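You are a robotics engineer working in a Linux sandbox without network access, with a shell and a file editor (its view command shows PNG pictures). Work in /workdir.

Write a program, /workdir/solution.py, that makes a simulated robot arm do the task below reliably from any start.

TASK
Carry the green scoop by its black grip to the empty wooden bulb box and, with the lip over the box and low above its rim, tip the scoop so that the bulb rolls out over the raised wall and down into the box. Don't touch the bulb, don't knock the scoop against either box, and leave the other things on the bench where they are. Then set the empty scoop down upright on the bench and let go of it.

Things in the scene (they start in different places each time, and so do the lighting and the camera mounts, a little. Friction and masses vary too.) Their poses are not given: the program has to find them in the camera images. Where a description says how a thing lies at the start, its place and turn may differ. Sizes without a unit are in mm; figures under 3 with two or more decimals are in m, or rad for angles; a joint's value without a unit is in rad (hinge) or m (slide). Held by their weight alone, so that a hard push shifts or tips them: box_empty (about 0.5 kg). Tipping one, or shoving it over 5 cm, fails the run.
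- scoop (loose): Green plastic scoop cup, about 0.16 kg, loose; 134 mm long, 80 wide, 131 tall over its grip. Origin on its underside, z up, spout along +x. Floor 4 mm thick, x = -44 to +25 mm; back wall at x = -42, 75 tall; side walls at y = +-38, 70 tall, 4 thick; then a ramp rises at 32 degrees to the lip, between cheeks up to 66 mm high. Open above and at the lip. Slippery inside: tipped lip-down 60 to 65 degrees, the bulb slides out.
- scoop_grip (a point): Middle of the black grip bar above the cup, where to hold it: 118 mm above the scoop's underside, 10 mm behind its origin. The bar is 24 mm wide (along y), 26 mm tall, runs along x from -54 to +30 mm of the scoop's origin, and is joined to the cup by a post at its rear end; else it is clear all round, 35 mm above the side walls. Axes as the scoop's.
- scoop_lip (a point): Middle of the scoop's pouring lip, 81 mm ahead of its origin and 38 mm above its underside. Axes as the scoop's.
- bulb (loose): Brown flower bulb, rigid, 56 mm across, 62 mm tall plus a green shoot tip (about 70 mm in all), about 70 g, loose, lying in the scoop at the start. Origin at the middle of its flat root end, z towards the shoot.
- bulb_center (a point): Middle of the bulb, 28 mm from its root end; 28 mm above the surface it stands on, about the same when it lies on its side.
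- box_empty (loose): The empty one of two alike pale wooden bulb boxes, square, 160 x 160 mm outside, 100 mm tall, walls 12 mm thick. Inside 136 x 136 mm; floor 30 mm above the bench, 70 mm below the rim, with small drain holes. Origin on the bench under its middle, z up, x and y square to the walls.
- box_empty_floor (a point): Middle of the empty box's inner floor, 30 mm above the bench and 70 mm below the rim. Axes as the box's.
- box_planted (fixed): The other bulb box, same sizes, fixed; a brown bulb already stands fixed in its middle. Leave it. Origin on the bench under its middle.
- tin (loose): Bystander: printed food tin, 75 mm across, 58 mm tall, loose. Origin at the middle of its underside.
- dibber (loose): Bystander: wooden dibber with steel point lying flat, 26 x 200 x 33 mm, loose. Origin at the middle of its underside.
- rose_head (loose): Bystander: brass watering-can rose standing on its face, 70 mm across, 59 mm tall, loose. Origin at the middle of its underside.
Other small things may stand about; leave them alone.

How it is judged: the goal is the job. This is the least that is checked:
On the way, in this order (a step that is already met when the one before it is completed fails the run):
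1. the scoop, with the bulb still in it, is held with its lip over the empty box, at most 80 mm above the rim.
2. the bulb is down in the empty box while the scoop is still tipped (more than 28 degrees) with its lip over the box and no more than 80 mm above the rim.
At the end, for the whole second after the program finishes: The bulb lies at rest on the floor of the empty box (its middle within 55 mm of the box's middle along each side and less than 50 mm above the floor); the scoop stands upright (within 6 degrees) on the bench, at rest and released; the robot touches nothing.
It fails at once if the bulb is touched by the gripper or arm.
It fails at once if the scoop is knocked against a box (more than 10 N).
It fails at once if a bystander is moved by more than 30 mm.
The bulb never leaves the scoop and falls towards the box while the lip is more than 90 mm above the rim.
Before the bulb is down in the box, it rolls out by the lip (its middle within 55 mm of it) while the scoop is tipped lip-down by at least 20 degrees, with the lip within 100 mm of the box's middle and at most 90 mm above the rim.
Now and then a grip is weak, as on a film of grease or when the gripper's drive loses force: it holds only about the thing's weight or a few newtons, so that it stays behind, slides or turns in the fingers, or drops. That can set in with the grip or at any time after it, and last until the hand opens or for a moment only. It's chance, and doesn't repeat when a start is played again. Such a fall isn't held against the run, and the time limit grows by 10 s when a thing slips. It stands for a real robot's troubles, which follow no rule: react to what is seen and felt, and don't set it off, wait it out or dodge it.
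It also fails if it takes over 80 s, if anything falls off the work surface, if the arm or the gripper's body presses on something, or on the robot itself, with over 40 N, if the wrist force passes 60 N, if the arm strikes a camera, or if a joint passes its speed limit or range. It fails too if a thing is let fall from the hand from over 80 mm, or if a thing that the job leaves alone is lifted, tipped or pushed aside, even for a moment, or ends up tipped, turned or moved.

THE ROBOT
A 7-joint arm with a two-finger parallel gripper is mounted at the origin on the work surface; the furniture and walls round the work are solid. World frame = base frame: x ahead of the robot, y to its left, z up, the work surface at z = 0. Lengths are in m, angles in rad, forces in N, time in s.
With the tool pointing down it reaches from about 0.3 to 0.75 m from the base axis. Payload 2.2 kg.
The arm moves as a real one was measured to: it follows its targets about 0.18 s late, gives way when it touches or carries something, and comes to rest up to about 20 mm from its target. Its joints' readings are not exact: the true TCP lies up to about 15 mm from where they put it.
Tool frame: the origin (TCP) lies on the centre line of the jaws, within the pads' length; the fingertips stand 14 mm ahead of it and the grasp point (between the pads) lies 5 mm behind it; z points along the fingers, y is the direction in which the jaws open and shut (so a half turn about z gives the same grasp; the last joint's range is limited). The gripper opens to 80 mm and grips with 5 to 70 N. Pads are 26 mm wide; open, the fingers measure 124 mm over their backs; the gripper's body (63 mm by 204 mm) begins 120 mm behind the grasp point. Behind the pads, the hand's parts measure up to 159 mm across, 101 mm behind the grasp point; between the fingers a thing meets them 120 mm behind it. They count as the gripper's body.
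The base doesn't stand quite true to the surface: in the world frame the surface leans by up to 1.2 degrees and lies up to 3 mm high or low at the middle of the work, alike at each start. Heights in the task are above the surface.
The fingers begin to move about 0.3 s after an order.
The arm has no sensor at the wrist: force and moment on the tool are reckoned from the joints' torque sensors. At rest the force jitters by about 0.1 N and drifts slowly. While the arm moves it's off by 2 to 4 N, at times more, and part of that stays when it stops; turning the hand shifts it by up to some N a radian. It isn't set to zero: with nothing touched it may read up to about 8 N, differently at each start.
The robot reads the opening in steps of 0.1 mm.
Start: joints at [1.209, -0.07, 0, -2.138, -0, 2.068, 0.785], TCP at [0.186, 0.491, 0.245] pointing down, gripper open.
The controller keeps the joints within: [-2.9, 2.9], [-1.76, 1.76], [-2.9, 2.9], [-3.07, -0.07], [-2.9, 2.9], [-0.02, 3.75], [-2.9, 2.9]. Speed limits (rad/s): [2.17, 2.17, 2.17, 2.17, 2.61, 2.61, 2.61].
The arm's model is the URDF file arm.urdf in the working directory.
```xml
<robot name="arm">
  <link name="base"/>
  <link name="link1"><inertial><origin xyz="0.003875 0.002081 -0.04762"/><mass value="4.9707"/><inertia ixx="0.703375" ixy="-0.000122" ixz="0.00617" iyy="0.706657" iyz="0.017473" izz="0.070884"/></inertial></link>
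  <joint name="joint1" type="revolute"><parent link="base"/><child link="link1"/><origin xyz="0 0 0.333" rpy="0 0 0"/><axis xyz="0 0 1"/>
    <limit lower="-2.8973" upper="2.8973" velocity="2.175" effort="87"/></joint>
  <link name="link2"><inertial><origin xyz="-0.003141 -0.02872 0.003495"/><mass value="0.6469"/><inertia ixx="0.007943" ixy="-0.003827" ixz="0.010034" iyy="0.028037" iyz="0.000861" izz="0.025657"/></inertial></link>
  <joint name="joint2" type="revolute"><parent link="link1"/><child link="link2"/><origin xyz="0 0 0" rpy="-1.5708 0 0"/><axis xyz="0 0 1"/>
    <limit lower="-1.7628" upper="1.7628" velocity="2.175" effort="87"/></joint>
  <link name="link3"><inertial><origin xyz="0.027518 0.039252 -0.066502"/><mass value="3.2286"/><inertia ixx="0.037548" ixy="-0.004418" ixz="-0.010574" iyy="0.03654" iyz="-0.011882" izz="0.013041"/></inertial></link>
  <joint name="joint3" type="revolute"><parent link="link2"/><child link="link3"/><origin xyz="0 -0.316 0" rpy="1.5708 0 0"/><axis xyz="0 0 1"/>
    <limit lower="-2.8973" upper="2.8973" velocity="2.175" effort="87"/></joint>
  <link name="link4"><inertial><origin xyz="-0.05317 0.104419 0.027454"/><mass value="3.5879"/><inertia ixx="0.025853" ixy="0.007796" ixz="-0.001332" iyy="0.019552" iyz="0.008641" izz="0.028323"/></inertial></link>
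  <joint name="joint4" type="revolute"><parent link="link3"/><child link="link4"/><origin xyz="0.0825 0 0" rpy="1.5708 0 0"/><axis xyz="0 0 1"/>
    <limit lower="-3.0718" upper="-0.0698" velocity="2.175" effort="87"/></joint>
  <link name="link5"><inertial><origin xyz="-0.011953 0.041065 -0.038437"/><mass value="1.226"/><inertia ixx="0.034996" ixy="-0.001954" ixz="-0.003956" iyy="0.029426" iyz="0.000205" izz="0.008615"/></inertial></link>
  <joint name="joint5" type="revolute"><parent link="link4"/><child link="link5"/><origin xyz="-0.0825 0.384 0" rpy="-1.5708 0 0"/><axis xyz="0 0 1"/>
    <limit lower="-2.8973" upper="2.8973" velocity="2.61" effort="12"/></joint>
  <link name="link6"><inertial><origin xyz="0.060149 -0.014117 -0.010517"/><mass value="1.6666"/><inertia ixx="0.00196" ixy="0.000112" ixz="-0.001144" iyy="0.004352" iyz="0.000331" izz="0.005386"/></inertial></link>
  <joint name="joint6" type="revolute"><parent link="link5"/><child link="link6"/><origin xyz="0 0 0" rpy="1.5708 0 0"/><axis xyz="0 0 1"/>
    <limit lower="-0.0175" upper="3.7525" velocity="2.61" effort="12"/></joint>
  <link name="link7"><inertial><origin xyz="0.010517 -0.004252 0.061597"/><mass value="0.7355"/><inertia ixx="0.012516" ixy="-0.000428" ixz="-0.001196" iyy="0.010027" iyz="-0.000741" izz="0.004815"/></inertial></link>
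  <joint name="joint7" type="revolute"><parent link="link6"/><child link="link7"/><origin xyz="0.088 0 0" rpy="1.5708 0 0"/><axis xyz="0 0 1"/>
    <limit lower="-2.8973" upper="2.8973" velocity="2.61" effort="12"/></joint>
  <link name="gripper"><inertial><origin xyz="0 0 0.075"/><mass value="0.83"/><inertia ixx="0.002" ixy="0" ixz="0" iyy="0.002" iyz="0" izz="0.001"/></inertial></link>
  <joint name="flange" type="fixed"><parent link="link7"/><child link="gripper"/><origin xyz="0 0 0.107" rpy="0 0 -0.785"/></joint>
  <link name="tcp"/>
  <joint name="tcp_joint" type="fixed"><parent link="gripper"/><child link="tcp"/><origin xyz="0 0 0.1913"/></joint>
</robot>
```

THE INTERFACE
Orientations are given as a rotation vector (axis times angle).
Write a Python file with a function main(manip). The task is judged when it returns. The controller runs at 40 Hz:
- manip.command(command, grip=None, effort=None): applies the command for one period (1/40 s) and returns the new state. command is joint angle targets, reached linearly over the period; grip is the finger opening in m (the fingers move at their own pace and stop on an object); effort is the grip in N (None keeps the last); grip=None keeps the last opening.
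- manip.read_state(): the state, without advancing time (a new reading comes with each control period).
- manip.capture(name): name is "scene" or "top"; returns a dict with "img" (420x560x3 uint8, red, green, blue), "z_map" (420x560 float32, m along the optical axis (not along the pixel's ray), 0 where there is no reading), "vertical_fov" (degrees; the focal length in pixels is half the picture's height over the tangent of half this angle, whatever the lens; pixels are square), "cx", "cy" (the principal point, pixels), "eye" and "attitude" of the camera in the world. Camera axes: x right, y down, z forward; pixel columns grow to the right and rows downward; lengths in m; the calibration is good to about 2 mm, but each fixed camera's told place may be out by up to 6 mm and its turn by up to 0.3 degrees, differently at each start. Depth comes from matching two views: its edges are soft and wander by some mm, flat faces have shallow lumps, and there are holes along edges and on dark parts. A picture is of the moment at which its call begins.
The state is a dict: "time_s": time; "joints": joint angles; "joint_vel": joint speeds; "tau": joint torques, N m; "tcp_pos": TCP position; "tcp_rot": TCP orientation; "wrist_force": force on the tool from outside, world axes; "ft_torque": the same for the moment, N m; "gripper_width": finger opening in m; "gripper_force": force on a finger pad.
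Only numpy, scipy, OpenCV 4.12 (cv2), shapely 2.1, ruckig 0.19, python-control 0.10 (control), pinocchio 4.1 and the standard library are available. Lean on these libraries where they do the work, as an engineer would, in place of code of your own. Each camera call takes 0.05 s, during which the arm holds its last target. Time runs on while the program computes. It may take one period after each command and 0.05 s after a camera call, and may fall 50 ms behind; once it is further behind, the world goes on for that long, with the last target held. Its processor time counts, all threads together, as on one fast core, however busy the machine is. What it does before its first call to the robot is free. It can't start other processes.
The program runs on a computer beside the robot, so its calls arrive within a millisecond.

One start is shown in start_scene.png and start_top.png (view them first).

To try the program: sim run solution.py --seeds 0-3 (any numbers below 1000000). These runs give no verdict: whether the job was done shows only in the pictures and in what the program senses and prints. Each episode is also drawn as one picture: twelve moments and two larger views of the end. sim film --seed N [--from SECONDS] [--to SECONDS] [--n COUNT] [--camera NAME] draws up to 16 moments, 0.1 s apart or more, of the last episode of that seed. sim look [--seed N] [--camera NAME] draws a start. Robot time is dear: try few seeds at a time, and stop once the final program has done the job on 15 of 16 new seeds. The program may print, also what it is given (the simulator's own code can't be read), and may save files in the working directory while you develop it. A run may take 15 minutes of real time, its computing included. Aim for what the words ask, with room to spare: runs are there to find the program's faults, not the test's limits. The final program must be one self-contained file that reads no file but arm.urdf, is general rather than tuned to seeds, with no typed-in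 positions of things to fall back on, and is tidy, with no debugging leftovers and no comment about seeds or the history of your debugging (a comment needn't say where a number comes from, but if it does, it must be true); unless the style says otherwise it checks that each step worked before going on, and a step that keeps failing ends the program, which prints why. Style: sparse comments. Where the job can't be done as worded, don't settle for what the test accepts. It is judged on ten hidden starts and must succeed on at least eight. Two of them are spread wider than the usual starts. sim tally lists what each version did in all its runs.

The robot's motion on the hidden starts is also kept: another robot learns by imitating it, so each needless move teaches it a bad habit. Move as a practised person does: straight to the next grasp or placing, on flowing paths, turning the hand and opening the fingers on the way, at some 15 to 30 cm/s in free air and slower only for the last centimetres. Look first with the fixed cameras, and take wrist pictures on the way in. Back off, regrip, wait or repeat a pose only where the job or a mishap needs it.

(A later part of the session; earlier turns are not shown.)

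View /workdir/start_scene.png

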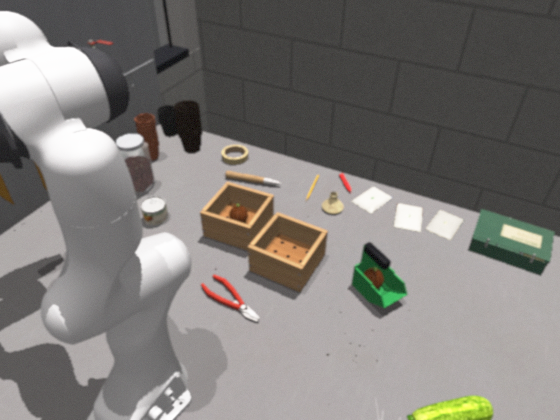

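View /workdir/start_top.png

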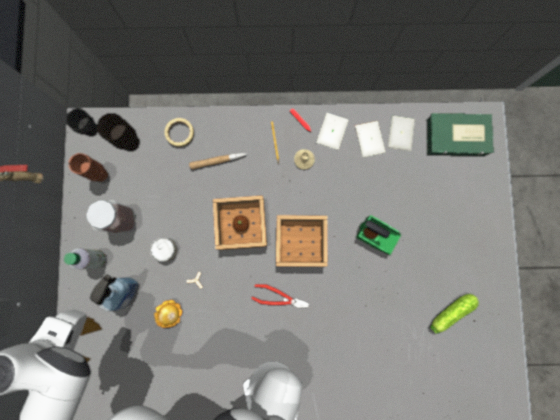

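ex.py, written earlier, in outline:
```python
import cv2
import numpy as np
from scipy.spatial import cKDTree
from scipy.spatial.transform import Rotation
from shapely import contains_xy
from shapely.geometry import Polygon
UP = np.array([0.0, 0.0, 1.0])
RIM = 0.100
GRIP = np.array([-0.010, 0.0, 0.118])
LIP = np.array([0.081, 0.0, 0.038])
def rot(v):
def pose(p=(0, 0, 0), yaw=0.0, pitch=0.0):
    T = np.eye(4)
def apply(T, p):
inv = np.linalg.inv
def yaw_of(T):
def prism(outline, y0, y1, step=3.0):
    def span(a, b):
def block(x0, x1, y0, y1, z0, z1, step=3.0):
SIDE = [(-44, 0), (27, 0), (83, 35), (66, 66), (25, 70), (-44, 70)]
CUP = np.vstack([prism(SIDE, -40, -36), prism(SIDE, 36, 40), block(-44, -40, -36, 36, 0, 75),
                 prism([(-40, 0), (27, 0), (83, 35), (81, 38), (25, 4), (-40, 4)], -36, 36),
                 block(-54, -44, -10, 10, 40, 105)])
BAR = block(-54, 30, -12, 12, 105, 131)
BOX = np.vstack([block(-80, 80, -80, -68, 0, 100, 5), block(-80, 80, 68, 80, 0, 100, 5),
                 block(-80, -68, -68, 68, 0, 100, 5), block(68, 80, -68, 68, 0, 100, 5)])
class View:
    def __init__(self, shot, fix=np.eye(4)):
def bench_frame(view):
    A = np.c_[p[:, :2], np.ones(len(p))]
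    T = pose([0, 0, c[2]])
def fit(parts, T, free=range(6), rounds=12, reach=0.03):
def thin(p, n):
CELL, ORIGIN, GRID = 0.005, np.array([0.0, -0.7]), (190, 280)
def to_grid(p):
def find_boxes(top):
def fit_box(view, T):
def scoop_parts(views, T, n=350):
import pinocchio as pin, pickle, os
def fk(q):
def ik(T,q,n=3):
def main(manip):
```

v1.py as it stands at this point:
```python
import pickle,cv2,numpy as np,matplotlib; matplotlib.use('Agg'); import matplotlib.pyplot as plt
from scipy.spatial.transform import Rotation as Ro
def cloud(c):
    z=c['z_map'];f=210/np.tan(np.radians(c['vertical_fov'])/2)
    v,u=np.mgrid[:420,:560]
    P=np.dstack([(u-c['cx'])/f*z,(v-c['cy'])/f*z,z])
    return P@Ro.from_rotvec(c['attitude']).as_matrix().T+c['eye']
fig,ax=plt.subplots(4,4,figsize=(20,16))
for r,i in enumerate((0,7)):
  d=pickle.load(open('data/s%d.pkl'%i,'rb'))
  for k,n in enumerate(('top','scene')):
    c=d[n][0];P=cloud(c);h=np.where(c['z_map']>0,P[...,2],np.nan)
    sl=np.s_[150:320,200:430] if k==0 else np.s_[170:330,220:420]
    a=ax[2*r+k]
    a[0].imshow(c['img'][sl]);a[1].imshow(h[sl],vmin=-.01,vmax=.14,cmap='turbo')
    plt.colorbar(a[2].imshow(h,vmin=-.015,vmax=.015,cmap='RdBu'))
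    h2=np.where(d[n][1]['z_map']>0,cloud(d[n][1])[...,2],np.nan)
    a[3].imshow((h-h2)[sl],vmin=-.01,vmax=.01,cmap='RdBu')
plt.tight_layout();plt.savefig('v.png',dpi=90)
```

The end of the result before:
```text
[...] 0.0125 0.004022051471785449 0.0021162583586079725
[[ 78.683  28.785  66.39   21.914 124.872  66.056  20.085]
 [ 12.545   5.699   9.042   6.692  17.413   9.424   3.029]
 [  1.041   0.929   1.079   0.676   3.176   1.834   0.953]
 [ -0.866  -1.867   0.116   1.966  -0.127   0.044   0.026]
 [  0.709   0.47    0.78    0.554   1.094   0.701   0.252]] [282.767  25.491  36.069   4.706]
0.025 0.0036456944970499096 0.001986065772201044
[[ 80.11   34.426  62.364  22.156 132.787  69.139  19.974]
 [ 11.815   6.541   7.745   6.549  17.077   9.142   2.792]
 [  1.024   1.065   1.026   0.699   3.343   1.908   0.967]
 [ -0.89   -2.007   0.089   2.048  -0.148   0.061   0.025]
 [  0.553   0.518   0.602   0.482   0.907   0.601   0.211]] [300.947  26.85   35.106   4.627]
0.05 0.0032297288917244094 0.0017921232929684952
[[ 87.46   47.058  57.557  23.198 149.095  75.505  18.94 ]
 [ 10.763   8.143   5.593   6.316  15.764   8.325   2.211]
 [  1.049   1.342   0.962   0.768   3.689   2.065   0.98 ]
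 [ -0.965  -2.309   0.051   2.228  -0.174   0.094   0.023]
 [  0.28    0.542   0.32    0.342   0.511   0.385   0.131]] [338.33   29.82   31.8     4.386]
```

```bash
cd /workdir; cat > ctl.py <<'E'
from ex import *
np.set_printoptions(precision=1,suppress=True,linewidth=170)
P={.025:(np.array([[80,34,62,22,133,69,20],[11.8,6.5,7.7,6.5,17,9.1,2.8],[1.02,1.07,1.03,.7,3.3,1.9,.97],[-.9,-2,.1,2,-.15,.06,.03],[.55,.52,.6,.48,.9,.6,.21]]),(301,26.9,35,4.6)),
.05:(np.array([[87,47,58,23,149,75,19],[10.8,8.1,5.6,6.3,15.8,8.3,2.2],[1.05,1.34,.96,.77,3.7,2.07,.98],[-.97,-2.3,.05,2.2,-.17,.09,.02],[.28,.54,.32,.34,.51,.39,.13]]),(338,29.8,31.8,4.4))}
L=pickle.load(open('data/ex_404.pkl','rb'))['log'];ref=np.array([l[0] for l in L])
LAG=np.array([.16,.22,.15,.23,.16,.18,.165]);FR=np.array([.013,.02,.01,.021,.021,.024,.027])
def run(dl,kp,ki,ff,v0,ld=.06):
    (Kq,Dq,F,b,arm),(kx,kr,dx,dr)=P[dl]
    q=ref[0].copy();v=np.zeros(7);I=np.zeros(7);C=[q.copy()]*4;T=np.arange(len(ref))*.025;err=[]
    at=lambda t:np.array([np.interp(np.broadcast_to(t,7)[j],T,ref[:,j]) for j in range(7)])
    for t in T[:900]:
        w=at(t-.025-.23);e=w-q;err.append((fk(w)[:3,3]-fk(q)[:3,3])*1e3)
        I+=ki*.025*e
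        vel=(at(t-.23+ld+.025)-at(t-.23+ld-.025))/.05
        C.append(at(t-.23+LAG)+ff*FR*np.tanh(vel/v0)+kp*e+I)
        J=pin.computeFrameJacobian(model,data,q,fid,pin.LOCAL_WORLD_ALIGNED);A=J[:3].T@J[:3];B=J[3:].T@J[3:]
        K=kx*A+kr*B+np.diag(Kq);D=dx*A+dr*B+np.diag(Dq);M=pin.crba(model,data,q);M=np.triu(M)+np.triu(M,1).T+np.diag(arm)
        n=int(round(dl/.025));h=.005
        for k in range(5):
            c=C[-2-n]+(C[-1-n]-C[-2-n])*(k+1)/5
            v=np.linalg.solve(M+h*D+h*np.diag(F/np.maximum(abs(v),1e-3)),M@v+h*(K@(c-q)-b));q=q+h*v
    e=np.linalg.norm(err,axis=1);return np.array([e.mean(),np.percentile(e,90),e.max()])
for a in [(0,0,0,.02),(0,1,1,.02),(1,1,0,.02),(1,2,1,.02),(1,2,.7,.02),(1.5,2,.7,.02),(2,3,.7,.02),(1.5,4,.7,.02),(1.5,2,.7,.05),(1.5,2,1,.01),(3,3,.7,.02)]:
    print(a,run(.025,*a),run(.05,*a))
d=pickle.load(open('data/s0.pkl','rb'));v=View(d['top'][0]);p=v.xyz[v.smooth];p=p[(p[:,0]>.25)&(p[:,0]<.95)&(p[:,2]>.14)]
for y in np.arange(-.8,.9,.1):
    m=(abs(p[:,1]-y)<.05)
    if m.any(): print(round(y,1),p[m][p[m,2].argmax()]*1e3)
E
python3 ctl.py
```

```text
(0, 0, 0, 0.02) [ 9.9 14.3 24.8] [ 9.8 14.1 24.7]
(0, 1, 1, 0.02) [ 7.7 13.4 25.1] [ 7.9 13.8 27.2]
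(1, 1, 0, 0.02) [ 3.6  6.9 15.6] [ 3.7  7.2 15.9]
(1, 2, 1, 0.02) [ 4.2  7.8 16.1] [ 4.5  8.4 18.6]
(1, 2, 0.7, 0.02) [ 3.6  7.4 12.9] [ 3.8  7.4 14.4]
(1.5, 2, 0.7, 0.02) [ 3.   6.1 11.6] [ 3.3  6.4 13.8]
(2, 3, 0.7, 0.02) [ 2.7  5.4 11. ] [ 3.7  7.5 14.9]
(1.5, 4, 0.7, 0.02) [ 3.   6.6 12.8] [ 3.4  7.5 15.6]
(1.5, 2, 0.7, 0.05) [ 2.8  6.  11.3] [ 3.2  6.6 12.1]
(1.5, 2, 1, 0.01) [ 3.8  7.3 16.3] [ 4.1  8.1 21.1]
(3, 3, 0.7, 0.02) [ 2.3  4.2 10.2] [ 642.2 1122.3 1542.6]
0.4 [251.2 441.6 466.5]
0.5 [251.9 475.9 470.9]
0.6 [622.7 607.7 453.2]
0.7 [613.9 653.4 417.3]
```

```bash
cd /workdir; cat > solution.py <<'E'
"""Pour the bulb from the scoop into the empty box, then stand the scoop on the bench.

Poses are 4x4 matrices in the bench frame (z = 0 on the bench). The hand frame is the
tool frame turned over, so that its z points from the TCP back to the wrist.
"""
import cv2
import numpy as np
import pinocchio as pin
from numpy.linalg import inv, norm
from scipy.spatial import cKDTree
from shapely import contains_xy
from shapely.geometry import Polygon

cv2.setNumThreads(1)

DT = 1 / 40
CAMERAS = ("scene", "top")
XYZ = np.eye(3)
UP = XYZ[2]

RIM = 0.100
GRIP = np.array([-0.010, 0.0, 0.118])
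LIP = np.array([0.081, 0.0, 0.038])
CUP_MIDDLE = np.array([0.012, 0.0, 0.035])

CARRY_HEIGHT = RIM + 0.150  # of the grip; the scoop clears the rims at any tilt
POUR_TILT = np.radians(70)
LIP_SHORT = 0.025  # the lip stays short of the box's middle, as the bulb flies forward
LEANS = (0.45, 0.2)  # the hand grips leaning back, so it needn't lie flat to pour
STANDOFF = 0.08
OPENING = 0.070
EFFORT = 60.0
SPEED, TURN_RATE, JOINT_RATE = 0.29, 1.3, 1.3
ATTEMPTS = 4
LAST_START = 64.0

CELL, GRID_ORIGIN, GRID = 0.005, np.array([-0.1, -0.8]), (220, 320)


class Failure(Exception):
    """The job can't go on."""


class Slip(Exception):
    """The scoop is not held as it was gripped."""


# ---------------------------------------------------------------- geometry

def rot(v):
    return pin.exp3(np.asarray(v, float))


def pose(p=(0, 0, 0), yaw=0.0, pitch=0.0, roll=0.0):
    T = np.eye(4)
    T[:3, :3] = pin.rpy.rpyToMatrix(roll, pitch, yaw)
    T[:3, 3] = p
    return T


def coords(T, near_yaw=0.0):
    """x, y, z, yaw, pitch, roll, with the yaw unwrapped to lie near near_yaw."""
    roll, pitch, yaw = pin.rpy.matrixToRpy(T[:3, :3].copy())
    return np.r_[T[:3, 3], near_yaw + (yaw - near_yaw + np.pi) % (2 * np.pi) - np.pi, pitch, roll]


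def from_coords(x):
    return pose(x[:3], *x[3:])


def apply(T, p):
    return p @ T[:3, :3].T + T[:3, 3]


def tilt_of(T):
    return np.arccos(np.clip(T[2, 2], -1, 1))


def scoop_at(grip, yaw, tilt=0.0):
    return pose(grip, yaw, tilt) @ pose(-GRIP)


def cells(p):
    return np.round((p[..., :2] - GRID_ORIGIN) / CELL).astype(int)


def to_grid(p):
    ij = cells(p)
    ij = ij[((ij >= 0) & (ij < GRID)).all(1)]
    return np.bincount(ij[:, 0] * GRID[1] + ij[:, 1], minlength=np.prod(GRID)).reshape(GRID).astype(np.float32)


def thin(p, n):
    return p[:: len(p) // n + 1].astype(float)


# ---------------------------------------------------------------- shapes

def prism(outline, y0, y1, step=3.0):
    """Surface points and normals of an anticlockwise x-z outline drawn out along y (all in mm)."""
    def span(a, b):
        n = max(1, round(abs(b - a) / step))
        return a + (b - a) * (np.arange(n) + 0.5) / n

    o = np.array(outline, float)
    rows = []
    for a, b in zip(o, np.roll(o, -1, 0)):
        d = (b - a) / norm(b - a)
        rows += [(*(a + s * d), y, d[1], -d[0], 0) for s in span(0, norm(b - a)) for y in span(y0, y1)]
    x, z = np.meshgrid(*map(span, o.min(0), o.max(0)))
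    inside = contains_xy(Polygon(o), x, z)
    for y, n in ((y0, -1), (y1, 1)):
        rows += [(a, b, y, 0, 0, n) for a, b in zip(x[inside], z[inside])]
    return np.array(rows)[:, [0, 2, 1, 3, 5, 4]] * [1e-3, 1e-3, 1e-3, 1, 1, 1]


def block(x0, x1, y0, y1, z0, z1, step=3.0):
    return prism([(x0, z0), (x1, z0), (x1, z1), (x0, z1)], y0, y1, step)


SIDE = [(-44, 0), (27, 0), (83, 35), (64, 65), (25, 70), (-44, 70)]
FLOOR = [(-40, 0), (27, 0), (83, 35), (81, 38), (25, 4), (-40, 4)]
CUP = np.vstack([prism(SIDE, -40, -36), prism(SIDE, 36, 40), prism(FLOOR, -36, 36),
                 block(-44, -40, -36, 36, 0, 75), block(-54, -42, -11, 11, 35, 128)])
BAR = block(-54, 30, -12, 12, 105, 131)
BOX = np.vstack([block(-80, 80, -80, -68, 0, 100, 5), block(-80, 80, 68, 80, 0, 100, 5),
                 block(-80, -68, -68, 68, 0, 100, 5), block(68, 80, -68, 68, 0, 100, 5)])
FINGER = prism([(0, -14), (5, -14), (33, 65), (36, 108), (0, 108)], -12, 12)[:, [1, 0, 2, 4, 3, 5]]


def fingers_model(width):
    one = FINGER + [0, width / 2, 0, 0, 0, 0]
    return np.vstack([one, one * [1, -1, 1, 1, -1, 1]])


def fit(parts, T, shifts=XYZ, turns=XYZ, rounds=10, reach=0.03):
    """Robust ICP along the given shifts and about the given axes.

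    parts are (model, points seen, eye). Returns the pose and the share of points explained.
    """
    T = T.copy()
    sets = []
    for model, points, eye in parts:
        if len(points):
            facing = model[((apply(inv(T), eye) - model[:, :3]) * model[:, 3:]).sum(1) > -0.1]
            sets.append((facing, cKDTree(facing[:, :3], balanced_tree=False), points))
    if not sets:
        return T, 0.0
    shifts, turns = np.reshape(shifts, (-1, 3)), np.reshape(turns, (-1, 3))
    damping = np.diag([0.3] * len(shifts) + [3e-4] * len(turns))
    seen = np.vstack([s[2] for s in sets])
    mid = seen.mean(0)
    for scale in np.geomspace(reach, 0.005, rounds):
        back = inv(T)
        near = np.vstack([m[tree.query(apply(back, p))[1]] for m, tree, p in sets])
        foot = apply(T, near[:, :3])
        gap = seen - foot
        dist = norm(gap, axis=1)
        n = np.where(dist[:, None] > 0.005, gap / dist[:, None].clip(1e-9), near[:, 3:] @ T[:3, :3].T)
        J = np.c_[n @ shifts.T, np.cross(foot - mid, n) @ turns.T]
        w = 1 / (1 + (dist / scale) ** 2) ** 2
        x = np.linalg.solve(J.T * w @ J + damping, J.T @ (w * (gap * n).sum(1)))
        R = rot(x[len(shifts):] @ turns)
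        T[:3, :3] = R @ T[:3, :3]
        T[:3, 3] = R @ (T[:3, 3] - mid) + mid + x[:len(shifts)] @ shifts
    return T, np.mean(dist < 0.006)


def count(parts):
    return sum(len(p[1]) for p in parts)


# ---------------------------------------------------------------- seeing

class View:
    """One picture as points, with masks by colour."""

    def __init__(self, shot, frame=np.eye(4)):
        z = np.asarray(shot["z_map"], np.float32)
        f = z.shape[0] / 2 / np.tan(np.radians(shot["vertical_fov"]) / 2)
        T = pose(shot["eye"])
        T[:3, :3] = rot(shot["attitude"])
        T = frame @ T
        u = ((np.arange(z.shape[1]) - shot["cx"]) / f).astype(np.float32)
        v = ((np.arange(z.shape[0]) - shot["cy"]) / f).astype(np.float32)
        self.eye = T[:3, 3]
        self.xyz = cv2.transform(cv2.merge([u * z, v[:, None] * z, z]), T[:3])
        self.valid = z > 0
        nearest = cv2.erode(np.where(self.valid, z, np.float32(9)), None)
        self.solid = self.valid & (cv2.dilate(z, None) - nearest < 0.035)
        hue, sat, self.value = cv2.split(cv2.cvtColor(shot["img"], cv2.COLOR_RGB2HSV))
        self.grey = sat < 45
        self.green = self.solid & (hue > 55) & (hue < 76) & (sat > 125) & (self.value > 30)
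        self.black = self.solid & (sat < 110) & (self.value < 70)
        self.brown = self.valid & (hue > 2) & (hue < 28) & (sat > 60)
        self.amber = self.solid & (hue > 14) & (hue < 24) & (sat > 135)

    def within(self, mask, T, middle, half):
        p = self.xyz[mask]
        return p[(abs(apply(inv(T), p) - middle) < half).all(1)]


def bench_pose(view):
    p = view.xyz[::3, ::3][(view.solid & view.grey)[::3, ::3]].astype(float)
    p = p[(abs(p - [0.5, 0, 0]) < [0.3, 0.5, 0.04]).all(1)]
    if len(p) < 200:
        raise Failure("the bench is not in view")
    A = np.c_[p[:, :2], np.ones(len(p))]
    keep = np.ones(len(p), bool)
    for tolerance in (0.012, 0.008, 0.006, 0.006):
        c = np.linalg.lstsq(A[keep], p[keep, 2], rcond=None)[0]
        keep = abs(A @ c - p[:, 2]) < tolerance
    return pose([0, 0, c[2]], 0, -c[0], c[1])


def find_boxes(top):
    rims = np.minimum(to_grid(top.xyz[top.brown & (abs(top.xyz[..., 2] - 0.095) < 0.02)]), 1)
    x, y = np.mgrid[-24:25, -24:25] * CELL
    yaws = np.radians(np.arange(0, 90, 6))
    scores = []
    for a in yaws:
        r = np.maximum(abs(x * np.cos(a) + y * np.sin(a)), abs(y * np.cos(a) - x * np.sin(a)))
        ring = (abs(r - 0.074) < 0.007).astype(np.float32)
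        scores.append(cv2.filter2D(rims, -1, ring / ring.sum()))
    scores = np.array(scores)
    boxes = []
    for _ in range(2):
        k, i, j = np.unravel_index(scores.argmax(), scores.shape)
        if scores[k, i, j] > 0.3:
            boxes.append(pose([*(GRID_ORIGIN + CELL * np.array([i, j])), 0], yaws[k]))
        scores[:, max(i - 28, 0):i + 29, max(j - 28, 0):j + 29] = 0
    return boxes


def fit_box(views, T):
    """The refined pose, or None where too little of the box shows."""
    parts = [(BOX, thin(v.within(v.brown, T, [0, 0, 0.08], [0.1, 0.1, 0.035]), 500), v.eye) for v in views]
    T, share = fit(parts, T, XYZ[:2], UP, 8, 0.015)
    return T if count(parts) > 200 and share > 0.5 else None


def bulb_in_box(views, box):
    return max(len(v.within(v.brown & v.solid, box, [0, 0, 0.072], [0.048, 0.048, 0.02])) for v in views) > 25


def bulb_in_scoop(views, scoop):
    return sum(len(v.within(v.brown, scoop, [0.01, 0, 0.045], [0.055, 0.034, 0.032])) for v in views) > 12


def cup_parts(views, T, n=300):
    return [(CUP, thin(v.within(v.green, T, CUP_MIDDLE, 0.12), n), v.eye) for v in views]


def bar_parts(views, T):
    return [(BAR, thin(v.within(v.black, T, GRIP, [0.06, 0.03, 0.025]), 100), v.eye) for v in views]


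def find_scoop(views):
    """The scoop's pose and whether it stands upright on the bench; None if it isn't seen."""
    p = np.vstack([v.xyz[v.green & (abs(v.xyz[..., 2] - 0.125) < 0.12)] for v in views])
    density = cv2.blur(to_grid(p), (21, 21))
    peak = GRID_ORIGIN + CELL * np.array(np.unravel_index(density.argmax(), GRID))
    p = p[norm(p[:, :2] - peak, axis=1) < 0.1]
    if len(p) < 100:
        return None
    middle = p.mean(0)
    coarse, fine = (cup_parts(views, pose(middle - CUP_MIDDLE), n) for n in (80, 400))
    yaws = np.arange(8) * np.pi / 4

    def best(starts, shifts, turns):
        tries = sorted((fit(coarse, T, shifts, turns, 8) for T in starts), key=lambda r: -r[1])
        return max((fit(fine + bar_parts(views, T), T, shifts, turns) for T, _ in tries[:3]), key=lambda r: r[1])

    level = [*middle[:2], CUP_MIDDLE[2]]
    T, share = best([pose(level, a) @ pose(-CUP_MIDDLE) for a in yaws], XYZ[:2], UP)
    if share > 0.72:
        return T, True
    attitudes = [(0, 0), (0.8, 0), (1.6, 0), (2.4, 0), (-1.2, 0), (0, 1.5), (0, -1.5)]
    T, share = best([pose(middle, a, *b) @ pose(-CUP_MIDDLE) for a in yaws for b in attitudes], XYZ, XYZ)
    return (T, tilt_of(T) < 0.1 and T[2, 3] < 0.012) if share > 0.6 else None


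class Scene:
    """The cameras, brought into one bench frame, and what stays put in their pictures."""

    def __init__(self, shots, chain, q):
        benches = {n: bench_pose(View(s)) for n, s in shots.items()}
        self.bench = from_coords(np.mean([coords(b) for b in benches.values()], 0))
        self.frames = {n: inv(b) for n, b in benches.items()}
        side, top = (View(shots[n], self.frames[n]) for n in CAMERAS)

        boxes = [b for b in (fit_box([top], T) for T in find_boxes(top)) if b is not None]
        empty = [b for b in boxes if not bulb_in_box([top], b)]
        if len(empty) != 1:
            raise Failure(f"found {len(boxes)} boxes, {len(empty)} of them empty")
        pairs = [(b, fit_box([side], b)) for b in boxes]
        gaps = [(s - b)[:3, 3] for b, s in pairs if s is not None]
        half_gap = np.mean(gaps, 0) / 2 if gaps else np.zeros(3)
        self.frames["top"] = pose(half_gap) @ self.frames["top"]
        self.frames["scene"] = pose(-half_gap) @ self.frames["scene"]
        self.box = pose(half_gap) @ empty[0]
        self.views = side, top = [View(shots[n], self.frames[n]) for n in CAMERAS]

        p = np.vstack([v.xyz[::2, ::2][v.solid[::2, ::2]] for v in self.views])
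        p = p[(p[:, 2] > 0.16) & (p[:, 0] > 0.2) & (norm(p, axis=1) < 1.3)]
        own = cKDTree(apply(inv(self.bench), chain.skeleton(q))).query(p)[0] < 0.17
        self.tall = cKDTree(np.vstack([p[~own], [0, 0, 9]]))

        flat = top.solid & (abs(cv2.medianBlur(top.xyz[..., 2].copy(), 5)) < 0.007) & top.grey
        shade = top.value / np.median(top.value[flat])
        bare = flat & (shade > 0.3) & (shade < 1.25)
        free = cv2.morphologyEx(np.uint8(to_grid(top.xyz[bare]) > 0), cv2.MORPH_CLOSE, np.ones((2, 2)))
        self.room = cv2.distanceTransform(free, cv2.DIST_L2, 5) * CELL

    def spots(self, near, room):
        """Places on bare bench with this much room around them, the nearest first."""
        p = GRID_ORIGIN + 4 * CELL * np.argwhere(self.room[::4, ::4] > room)
        p = p[abs(norm(p, axis=1) - 0.53) < 0.17]
        return p[np.argsort(norm(p - near[:2], axis=1))]


# ---------------------------------------------------------------- moving

class Chain:
    """The arm's kinematics, in the world frame."""

    TURN_OVER = np.diag([1.0, -1, -1, 1])

    def __init__(self):
        self.model = pin.buildModelFromUrdf("arm.urdf")
        self.data = self.model.createData()
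        self.tcp = self.model.getFrameId("tcp")
        self.low, self.high = self.model.lowerPositionLimit, self.model.upperPositionLimit

    def hand(self, q):
        pin.framesForwardKinematics(self.model, self.data, q)
        return self.data.oMf[self.tcp].homogeneous @ self.TURN_OVER

    def solve(self, T, q, rounds=2, settle=0.1):
        """Damped least squares; the spare freedom keeps the elbow upright."""
        for _ in range(rounds):
            H = self.hand(q)
            J = pin.computeFrameJacobian(self.model, self.data, q, self.tcp, pin.LOCAL_WORLD_ALIGNED)
            error = np.concatenate([T[:3, 3] - H[:3, 3], pin.log3(T[:3, :3] @ H[:3, :3].T)])
            spare = np.zeros(7)
            spare[2] = -settle * q[2]
            step = spare + J.T @ np.linalg.solve(J @ J.T + 2e-4 * np.eye(6), error - J @ spare)
            q = np.clip(q + step.clip(-0.5, 0.5), self.low + 0.06, self.high - 0.06)
        return q

    def skeleton(self, q):
        """Points along the arm from its foot; the last nine are the wrist and the gripper's body."""
        H = self.hand(q)
        knots = np.array([np.zeros(3)] + [self.data.oMi[i].translation for i in (2, 3, 4, 5, 7)])
        s = np.arange(4)[:, None, None] / 4
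        links = (knots[:-1] + s * np.diff(knots, axis=0)).transpose(1, 0, 2).reshape(-1, 3)
        hand = np.array([[0, 0, 0.3], [0, 0, 0.22], [0, 0, 0.08], [0, 0.06, 0.15], [0, -0.06, 0.15]])
        return np.vstack([links, apply(H, hand)])


class Stroke:
    """One smooth change of the hand's coordinates. Strokes overlap and add up."""

    RAMP = 0.6

    def __init__(self, start, duration, change, bow=0.0):
        self.start, self.end, self.change, self.bow = start, start + duration, change, bow

    def along(self, s):
        return s * self.change + 4 * s * (1 - s) * self.bow

    def at(self, t):
        length = self.end - self.start
        ramp = min(self.RAMP, length / 2)

        def run_up(u):
            u = max(u, 0.0)
            return u - ramp / 2 if u > ramp else (u - ramp / np.pi * np.sin(np.pi * u / ramp)) / 2

        u = min(t - self.start, length)
        return self.along((run_up(u) - run_up(u - length + ramp)) / (length - ramp))


def base_bow(a, b):
    """A sideways bow that keeps the path from a to b from cutting close by the base."""
    s = np.linspace(0.2, 0.8, 7)
    p = a[:2] + s[:, None] * (b - a)[:2]
    r = norm(p, axis=1)
    lack = (min(0.36, norm(a[:2]), norm(b[:2])) - r) / (4 * s * (1 - s))
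    return np.r_[max(lack.max(), 0) * p[r.argmin()] / r.min(), 0, 0, 0, 0]


class Arm:
    """Plays strokes, making up for the joints' lag and friction."""

    LAG = np.array([0.16, 0.22, 0.15, 0.23, 0.16, 0.18, 0.165])
    DELAY = LAG.max()
    FRICTION = np.array([0.008, 0.012, 0.006, 0.012, 0.012, 0.014, 0.016])
    GAIN, INTEGRAL_GAIN = 1.3, 2.0

    def __init__(self, manip, chain, bench):
        self.manip, self.chain, self.bench = manip, chain, bench
        self.q = np.array(manip.read_state()["joints"])
        self.state = manip.command(self.q)
        self.rest = coords(self.hand())
        self.strokes = []
        self.t = 0.0
        self.past = [(-1.0, self.q), (0.0, self.q)]
        self.trim = np.zeros(7)
        self.trimming = True
        self.opening = None
        self.watch = None

    def hand(self):
        return inv(self.bench) @ self.chain.hand(np.array(self.state["joints"]))

    def reference(self, t):
        return self.rest + sum(s.at(t) for s in self.strokes)

    @property
    def goal(self):
        return self.reference(np.inf)

    @property
    def end(self):
        return max([self.t] + [s.end for s in self.strokes])

    def rehearse(self, q, a, b, steps=6):
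        """Joint angles along the stroke from a to b, or None if the arm can't follow it."""
        stroke = Stroke(0, 1, b - a, base_bow(a, b))
        path = [q]
        for k in range(1, steps + 1):
            T = self.bench @ from_coords(a + stroke.along(k / steps))
            path.append(self.chain.solve(T, path[-1], 4, 0.6))
            if abs(self.chain.hand(path[-1]) - T).max() > 0.005:
                return None
        return np.array(path)

    def move(self, goal, overlap=0.0, speed=SPEED, turn_rate=TURN_RATE):
        """Queues a stroke that sets off `overlap` before the last one ends; returns when it ends."""
        a = self.goal
        change, bow = goal - a, base_bow(a, goal)
        cruise = max(np.hypot(norm(change[:3]), 2.5 * norm(bow)) / speed, norm(change[3:]) / turn_rate)
        path = self.rehearse(self.chain.solve(self.bench @ from_coords(a), self.q, 8, 0.6), a, goal)
        if path is not None:
            cruise = max(cruise, abs(np.diff(path, axis=0)).max() * (len(path) - 1) / JOINT_RATE)
        duration = cruise + min(Stroke.RAMP, max(cruise, 0.3))
        self.strokes.append(Stroke(max(self.t, self.end - overlap), duration, change, bow))
        return self.strokes[-1].end

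    def amend(self, goal, duration):
        """Blends a correction into the motion under way."""
        change = goal - self.goal
        duration = max(duration, 2 * norm(change[:3]) / SPEED, 2 * norm(change[3:]) / TURN_RATE)
        self.strokes.append(Stroke(self.t, duration, change))

    def halt(self):
        here = self.reference(self.t)
        velocity = (here - self.reference(self.t - DT)) / DT
        brake = Stroke(self.t - 0.2, 0.4, velocity * 0.2)
        self.rest, self.strokes = here - brake.at(self.t), [brake]

    def step(self, lead=0.0):
        state = self.manip.read_state()
        self.t += min(max(state["time_s"] - self.state["time_s"], 0.0), 0.075)
        self.q = self.chain.solve(self.bench @ from_coords(self.reference(self.t + DT)), self.q)
        self.past = self.past[-20:] + [(self.t + DT, self.q)]
        times, angles = np.array([p[0] for p in self.past]), np.array([p[1] for p in self.past])

        def due(ahead):
            t = np.broadcast_to(self.t - self.DELAY + ahead, 7)
            return np.array([np.interp(t[j], times, angles[:, j]) for j in range(7)])

        error = due(0.0) - state["joints"]
        if self.trimming:
            self.trim = np.clip(self.trim + self.INTEGRAL_GAIN * DT * error, -0.06, 0.06)
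        rate = (due(0.11) - due(0.06)) / 0.05
        target = due(DT + self.LAG) + lead * rate + self.FRICTION * np.tanh(rate / 0.05) + self.GAIN * error + self.trim
        self.state = self.manip.command(np.clip(target, self.chain.low + 0.02, self.chain.high - 0.02),
                                        self.opening, EFFORT)
        self.t += DT
        if self.watch:
            self.watch()

    def run(self, until, stop=lambda: False):
        """Plays on to the given time; true if `stop` cut it short."""
        while self.t < until:
            self.step()
            if stop():
                return True
        return False

    def finish(self):
        self.run(self.end + self.DELAY)

    def capture(self, name):
        """A picture, and the hand's pose in it. The target is held meanwhile, so it is sent ahead."""
        self.step(lead=DT)
        return self.manip.capture(name), self.hand()


# ---------------------------------------------------------------- the job

class Job:
    def __init__(self, manip):
        self.chain = Chain()
        q = np.array(manip.read_state()["joints"])
        self.scene = Scene({n: manip.capture(n) for n in CAMERAS}, self.chain, q)
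        self.arm = Arm(manip, self.chain, self.scene.bench)
        self.offset = np.zeros(3)  # where the cameras see the hand, less where the joints put it
        self.held = self.gripped = None  # the scoop in the hand frame: now, and when it was gripped
        self.taken_from = None

    def look(self, name):
        shot, H = self.arm.capture(name)
        return View(shot, self.scene.frames[name]), pose(self.offset) @ H

    def look_round(self):
        return [self.look(n)[0] for n in CAMERAS]

    def hand_for(self, scoop, held, near_yaw):
        return coords(pose(-self.offset) @ scoop @ inv(held), near_yaw)

    def pour_pose(self, heading, tilt):
        ahead = np.array([np.cos(heading), np.sin(heading), 0])
        grip = self.scene.box[:3, 3] - ahead * (LIP_SHORT + (rot([0, tilt, 0]) @ (LIP - GRIP))[0])
        return scoop_at([*grip[:2], CARRY_HEIGHT], heading, tilt)

    def path_cost(self, path):
        """Joint travel, plus penalties for coming near the joint limits or tall things."""
        if path is None:
            return np.inf
        ends = path[[len(path) // 2, -1]]
        points = np.vstack([self.chain.skeleton(q)[12:] for q in ends])
        gap = self.scene.tall.query(apply(inv(self.arm.bench), points), distance_upper_bound=0.2)[0].min()
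        margin = np.minimum(path[1:] - self.chain.low, self.chain.high - path[1:]).min()
        travel = abs(np.diff(path, axis=0)).sum(0) @ [1, 1, 1, 1, 0.7, 0.7, 0.5]
        return travel + 10 * max(0.35 - margin, 0) + 100 * max(0.17 - gap, 0)

    def hidden(self, q, point):
        """Whether the arm at q blocks the scene camera's sight of the point."""
        ray = self.scene.views[0].eye - point
        ray /= norm(ray)
        p = apply(inv(self.arm.bench), self.chain.skeleton(q)) - point
        return bool(((norm(np.cross(p, ray), axis=1) < 0.085) & (p @ ray > 0.1)).any())

    def plan_pour(self, q, x, scoop, held):
        """The cheapest heading to pour in: (cost, heading, turn from the scoop's yaw)."""
        yaw = coords(scoop)[3]
        best = (np.inf, yaw, 0.0)
        for turn in sorted(np.radians(np.arange(-200, 201, 20)), key=abs):
            level, tipped = (self.pour_pose(yaw + turn, t) for t in (0, POUR_TILT + 0.1))
            a, b = (self.hand_for(S, held, x[3] + turn) for S in (level, tipped))
            carry = self.arm.rehearse(q, x, a, 3 + int(abs(turn)))
            cost = self.path_cost(carry)
            if cost < best[0]:
                pour = self.arm.rehearse(carry[-1], a, b, 4)
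                cost += self.path_cost(pour)
                if cost < best[0]:
                    cost += self.hidden(carry[-1], apply(level, CUP_MIDDLE))
                    cost += self.hidden(pour[-1], self.scene.box[:3, 3] + 0.08 * UP)
                    best = min(best, (cost, yaw + turn, turn))
        return best

    def plan(self, scoop, pouring):
        """Chooses how to hold the scoop: (scoop in hand frame, hand's yaw, pour heading, turn)."""
        if abs(scoop[2, 1]) > 0.65:
            raise Failure("the scoop lies on its side, where the grip can't be taken")
        pitch = np.arctan2(-scoop[2, 0], scoop[2, 2])
        x0 = self.arm.goal
        options = []
        for rank, lean in enumerate(LEANS):
            lean = np.clip(pitch, lean, 0.9) if pitch > -0.3 else max(pitch + 0.3, -0.9)
            for flip in (0, np.pi):
                held = inv(pose(GRIP, 0, -lean) @ pose(-0.005 * UP, flip))
                nearest = self.hand_for(scoop, held, x0[3])
                for spin in (0, -2 * np.pi * np.sign(nearest[3] - x0[3])):
                    x = nearest + [0, 0, 0, spin, 0, 0]
                    path = self.arm.rehearse(self.arm.q, x0, x, 8)
                    cost, heading, turn = self.path_cost(path) + 1.5 * rank, None, None
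                    if pouring and np.isfinite(cost):
                        more, heading, turn = self.plan_pour(path[-1], x, scoop, held)
                        cost += more
                    options.append((cost, held, x[3], heading, turn))
        cost, *choice = min(options, key=lambda o: o[0])
        if not np.isfinite(cost):
            raise Failure("the scoop or the box is out of the arm's reach")
        return choice

    def sight_fingers(self):
        """Updates the offset between the hand as seen and as reckoned from the joints."""
        model, parts = fingers_model(self.arm.state["gripper_width"]), []
        for name in CAMERAS:
            view, H = self.look(name)
            seen = view.within(view.amber, H, [0, 0, 0.06], [0.04, 0.1, 0.07])
            parts.append((model, apply(inv(H), thin(seen[seen[:, 2] > RIM + 0.02], 250)), apply(inv(H), view.eye)))
        self.arm.step()
        T, share = fit(parts, np.eye(4), XYZ, [], 8, 0.02)
        if count(parts) > 60 and share > 0.7 and norm(T[:3, 3]) < 0.03:
            self.offset = self.offset + H[:3, :3] @ T[:3, 3]

    def pick(self, scoop, held, yaw):
        arm = self.arm
        arm.opening = OPENING
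        hover = self.hand_for(scoop, pose(-STANDOFF * UP) @ held, yaw)
        arrival = arm.move(hover)
        arm.move(self.hand_for(scoop, held, yaw), overlap=0.45, speed=0.12)
        arm.run(arrival - 0.15)
        self.sight_fingers()
        arm.amend(self.hand_for(scoop, held, yaw), 0.5)
        arm.run(arm.end - 0.1)
        arm.opening = 0.0
        arm.run(arm.t + 1.6, lambda: arm.state["gripper_force"] > 0.8 * EFFORT)
        arm.run(arm.t + 0.05)
        self.held = self.gripped = inv(pose(self.offset) @ arm.hand()) @ scoop
        self.taken_from = apply(scoop, CUP_MIDDLE)[:2]
        arm.watch = self.feel_grip
        self.feel_grip()

    def holding(self):
        return 0.015 < self.arm.state["gripper_width"] < 0.034

    def feel_grip(self):
        if not self.holding():
            raise Slip("the grip is not between the fingers")
        if self.arm.state["gripper_force"] < 0.4 * EFFORT:
            raise Slip("the fingers have lost their force")

    def sight_scoop(self):
        """Updates the scoop's pose in the hand, which can slide and turn about the jaws' axis."""
        parts = []
        for name in CAMERAS:
            view, H = self.look(name)
            (model, seen, eye), = cup_parts([view], H @ self.held, 220)
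            parts.append((model, apply(inv(H), seen), apply(inv(H), eye)))
            if count(parts) > 120:
                break
        if count(parts) < 50:
            return
        self.arm.step()
        T, share = fit(parts, self.held, XYZ, XYZ[1], 8)
        if share < 0.7:
            swung = (fit(parts, pose(pitch=a) @ self.held, XYZ, XYZ[1], 8) for a in (-1.0, -0.5, 0.5, 1.0))
            T, share = max(swung, key=lambda r: r[1])
        if share < 0.7:
            return
        if self.turned(T) < 0.1:
            middle = apply(T, CUP_MIDDLE)
            T = pose(middle - apply(self.gripped, CUP_MIDDLE)) @ self.gripped
        self.held = T

    def turned(self, held):
        return norm(pin.log3(held[:3, :3] @ self.gripped[:3, :3].T))

    def check_scoop(self):
        self.sight_scoop()
        slide = apply(self.held, GRIP) - apply(self.gripped, GRIP)
        if self.turned(self.held) > 0.22 or slide[2] < -0.018 or norm(slide) > 0.03:
            raise Slip("the scoop has moved in the fingers")

    def lift(self):
        arm = self.arm
        grip_z = apply(pose(self.offset) @ from_coords(arm.goal) @ self.held, GRIP)[2]
        rise = CARRY_HEIGHT - grip_z
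        if grip_z > GRIP[2] + 0.02:
            rise = max(rise, 0.05)
        return arm.move(arm.goal + [0, 0, rise, 0, 0, 0], speed=0.25)

    def pour(self, heading, turn):
        arm = self.arm
        yaw = arm.goal[3] + turn

        def aim(tilt):
            return self.hand_for(self.pour_pose(heading, tilt), self.held, yaw)

        lifted = self.lift()
        arrival = arm.move(aim(0), overlap=0.45)
        for moment in (lifted, arrival - 0.55):
            if moment > arm.t + 0.2:
                arm.run(moment)
                self.check_scoop()
                arm.amend(aim(0), 0.6)
        tipped = arm.move(aim(POUR_TILT), overlap=0.25, turn_rate=0.7)
        arm.run((arrival + tipped) / 2 - 0.1)
        self.check_scoop()
        arm.amend(aim(POUR_TILT), 0.6)
        arm.finish()
        if not arm.run(arm.t + 0.4, lambda: any(bulb_in_box([self.look(n)[0]], self.scene.box) for n in CAMERAS)):
            self.check_scoop()
            arm.move(aim(POUR_TILT + 0.12))
            arm.run(arm.end + 0.6)

    def choose_spot(self):
        """The upright pose on bare bench that is quickest to reach, and the hand's yaw there."""
        arm = self.arm
        x0 = arm.goal
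        now = from_coords(x0) @ self.held
        here, heading = apply(now, CUP_MIDDLE), np.arctan2(-now[0, 1], now[1, 1])
        best = (np.inf, None, None)
        for spot in [*self.scene.spots(here, 0.115)[:40:3], *self.scene.spots(self.taken_from, 0.1)[:1]]:
            swing = np.arctan2(spot[1], spot[0]) - np.arctan2(here[1], here[0])
            for turn in (swing, swing - 0.8, swing + 0.8):
                scoop = pose([*spot, CUP_MIDDLE[2]], heading + turn) @ pose(-CUP_MIDDLE)
                x = self.hand_for(scoop, self.held, x0[3] + turn)
                cost = self.path_cost(arm.rehearse(arm.q, x0, x, 4)) + abs(turn - swing)
                best = min(best, (cost, scoop, x[3]), key=lambda o: o[0])
                if turn == swing and np.isfinite(cost):
                    break
            arm.step()
            if best[0] < 4:
                break
        if best[1] is None:
            raise Failure("there is no free place within reach for the scoop")
        return best[1:]

    def put_down(self):
        arm = self.arm
        arm.watch = self.feel_drop
        scoop = pose(self.offset) @ from_coords(arm.goal) @ self.held
        if tilt_of(scoop) < 0.2 and norm(apply(scoop, CUP_MIDDLE)[:2] - self.taken_from) < 0.02:
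            spot, yaw = pose([*scoop[:2, 3], 0], coords(scoop)[3]), arm.goal[3]
        else:
            spot, yaw = self.choose_spot()
            height = max(CARRY_HEIGHT, apply(scoop, GRIP)[2]) - GRIP[2]
            if apply(scoop, GRIP)[2] < CARRY_HEIGHT - 0.02:
                self.lift()
            arm.move(self.hand_for(pose(height * UP) @ spot, self.held, yaw), overlap=0.3, turn_rate=1.0)

        def above(height):
            return self.hand_for(pose(height * UP) @ spot, self.held, yaw)

        if scoop[2, 3] > 0.02 or tilt_of(scoop) > 0.2:
            low = arm.move(above(0.015), overlap=0.5, speed=0.2)
            arm.run(low - 0.55)
            self.sight_scoop()
            arm.amend(above(0.015), 0.5)
            arm.run(arm.end - 0.2)
        self.touch_down(above(-0.015))

    def feel_drop(self):
        if not self.holding():
            raise Slip("the scoop has dropped")

    def touch_down(self, deepest):
        arm = self.arm
        arm.move(deepest, overlap=0.2, speed=0.04)
        forces = []

        def touching():
            forces.append(arm.state["wrist_force"][2])
            return len(forces) > 8 and min(forces[-2:]) - np.median(forces[:-3]) > 4.0

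        arm.trimming = False
        if arm.run(arm.end + arm.DELAY, touching):
            arm.halt()
            arm.amend(np.r_[arm.goal[:2], arm.hand()[2, 3], arm.goal[3:]], 0.25)

    def let_go(self):
        arm = self.arm
        arm.watch, arm.opening = None, OPENING
        arm.run(arm.t + 1.5, lambda: arm.state["gripper_width"] > 0.045)
        arm.trimming = True
        back = from_coords(arm.goal)[:3, 2] + UP
        arm.move(arm.goal + np.r_[STANDOFF * back / norm(back), 0, 0, 0], overlap=0.2, speed=0.2)
        arm.finish()

    def survey(self):
        """Looks at the box and the scoop again, making way for the cameras if need be."""
        for _ in range(2):
            views = self.look_round()
            found = find_scoop(views)
            if found:
                box = fit_box(views, self.scene.box)
                if box is not None:
                    self.scene.box = box
                return views, *found
            x = self.arm.goal
            aside = rot(0.6 * UP) @ x[:3] + 0.06 * UP
            self.arm.move(np.r_[aside, x[3] + 0.6, 0, 0])
            self.arm.finish()
        raise Failure("the scoop can't be found")

    def handle(self, scoop, pouring):
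        """Takes the scoop, pours if asked to, and sets it down. After a slip it only sets it down."""
        arm = self.arm
        held, yaw, heading, turn = self.plan(scoop, pouring)
        try:
            try:
                self.pick(scoop, held, yaw)
                if pouring:
                    self.pour(heading, turn)
                else:
                    self.lift()
                    self.taken_from = np.full(2, 9.0)
            except Slip as slip:
                print(f"slip at {arm.state['time_s']:.1f} s: {slip}")
                arm.watch = self.feel_drop
                arm.halt()
                self.sight_scoop()
            self.put_down()
        except Slip:
            arm.halt()
        self.let_go()

    def run(self):
        views = self.scene.views
        found = find_scoop(views)
        if not found:
            raise Failure("the scoop can't be found")
        (scoop, standing), poured, loaded = found, False, True
        for _ in range(ATTEMPTS):
            self.handle(scoop, loaded)
            views, scoop, standing = self.survey()
            poured = bulb_in_box(views, self.scene.box)
            loaded = bulb_in_scoop(views, scoop) and (standing or not poured)
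            if standing and not loaded:
                if not poured:
                    raise Failure("the bulb is seen neither in the box nor in the scoop")
                return
            if self.arm.state["time_s"] > LAST_START:
                raise Failure("no time is left for another try")
        raise Failure(f"the job is not done after {ATTEMPTS} tries")


def main(manip):
    try:
        Job(manip).run()
        print("done: the bulb is in the box and the scoop stands on the bench")
    except Failure as failure:
        print(f"stopped: {failure}")
E
cat > off.py <<'E'
import pickle,time,sys,numpy as np,cv2
import solution as S
np.set_printoptions(precision=2,suppress=True,linewidth=170)
class M:
    def __init__(s,d): s.d=d
    def read_state(s): return s.d['state']
    def command(s,*a): return s.d['state']
    def capture(s,n): return s.d[n][0]
ims=[]
for i in range(12):
    d=pickle.load(open('data/s%d.pkl'%i,'rb'));t0=time.process_time()
    j=S.Job(M(d));t1=time.process_time();sc,st=S.find_scoop(j.scene.views);t2=time.process_time()
    held,yaw,h,turn=j.plan(sc,True);t3=time.process_time()
    print(i,S.coords(sc)[[0,1,3]],st,S.bulb_in_scoop(j.scene.views,sc),j.scene.box[:2,3],'lean',S.tilt_of(held).round(2),np.array([yaw-j.arm.goal[3],np.degrees(h),np.degrees(turn)]),np.array([t1-t0,t2-t1,t3-t2]),j.scene.tall.n)
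    im=np.dstack([np.uint8(np.clip(j.scene.room*1500,0,200)+55*(j.scene.room>0))]*3);im[j.scene.room>.115,0]=0
    g=S.to_grid(j.scene.tall.data);im[g>0]=(0,0,255)
    im[S.to_grid(np.vstack([v.xyz[v.green] for v in j.scene.views]))>0]=(0,255,0)
    ims.append(cv2.resize(im[::-1,::-1],None,fx=1.5,fy=1.5))
cv2.imwrite('v.png',np.vstack([np.hstack(ims[i*4:i*4+4]) for i in range(3)]))
E
OMP_NUM_THREADS=1 OPENBLAS_NUM_THREADS=1 python3 off.py
```

View /workdir/v.png

```text
0 [ 0.4  -0.25 -0.62] True True [ 0.5  -0.09] lean 0.2 [ -1.83  64.26 100.  ] [1.53 0.09 0.14] 4570
1 [ 0.58 -0.33 -2.53] True True [ 0.59 -0.12] lean 0.45 [  -0.6  -105.22   40.  ] [1.2  0.1  0.09] 4246
2 [ 0.37 -0.46 -0.71] True True [0.57 0.  ] lean 0.2 [ -1.92  79.22 120.  ] [0.4  0.1  0.13] 4429
3 [ 0.41 -0.33  0.09] True True [ 0.53 -0.05] lean 0.2 [-1.12 85.29 80.  ] [0.4  0.1  0.13] 4644
4 [ 0.53 -0.34 -2.39] True True [ 0.58 -0.14] lean 0.45 [ -0.45 -96.71  40.  ] [0.39 0.1  0.12] 4240
5 [ 0.53 -0.47  1.06] True True [0.49 0.11] lean 0.45 [ -3.29 260.86 200.  ] [0.43 0.12 0.18] 4904
6 [ 0.44 -0.36  1.84] True True [0.62 0.21] lean 0.2 [ -2.51 285.68 180.  ] [0.38 0.11 0.15] 5055
7 [ 0.63 -0.28  1.99] True True [0.53 0.02] lean 0.2 [ -2.36 254.1  140.  ] [0.41 0.11 0.17] 3832
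8 [ 0.58 -0.3   2.63] True True [0.49 0.2 ] lean 0.2 [ -1.72 270.6  120.  ] [0.4  0.1  0.19] 4425
9 [ 0.55 -0.29 -0.55] True True [ 0.52 -0.1 ] lean 0.2 [ -1.76  68.6  100.  ] [0.39 0.1  0.17] 4859
10 [ 0.47 -0.34 -1.12] True True [0.49 0.06] lean 0.45 [  0.82 -63.92   0.  ] [0.39 0.1  0.17] 3667
11 [ 0.51 -0.31  0.87] True True [0.45 0.03] lean 0.45 [ -3.48 250.1  200.  ] [0.42 0.11 0.17] 4373
```

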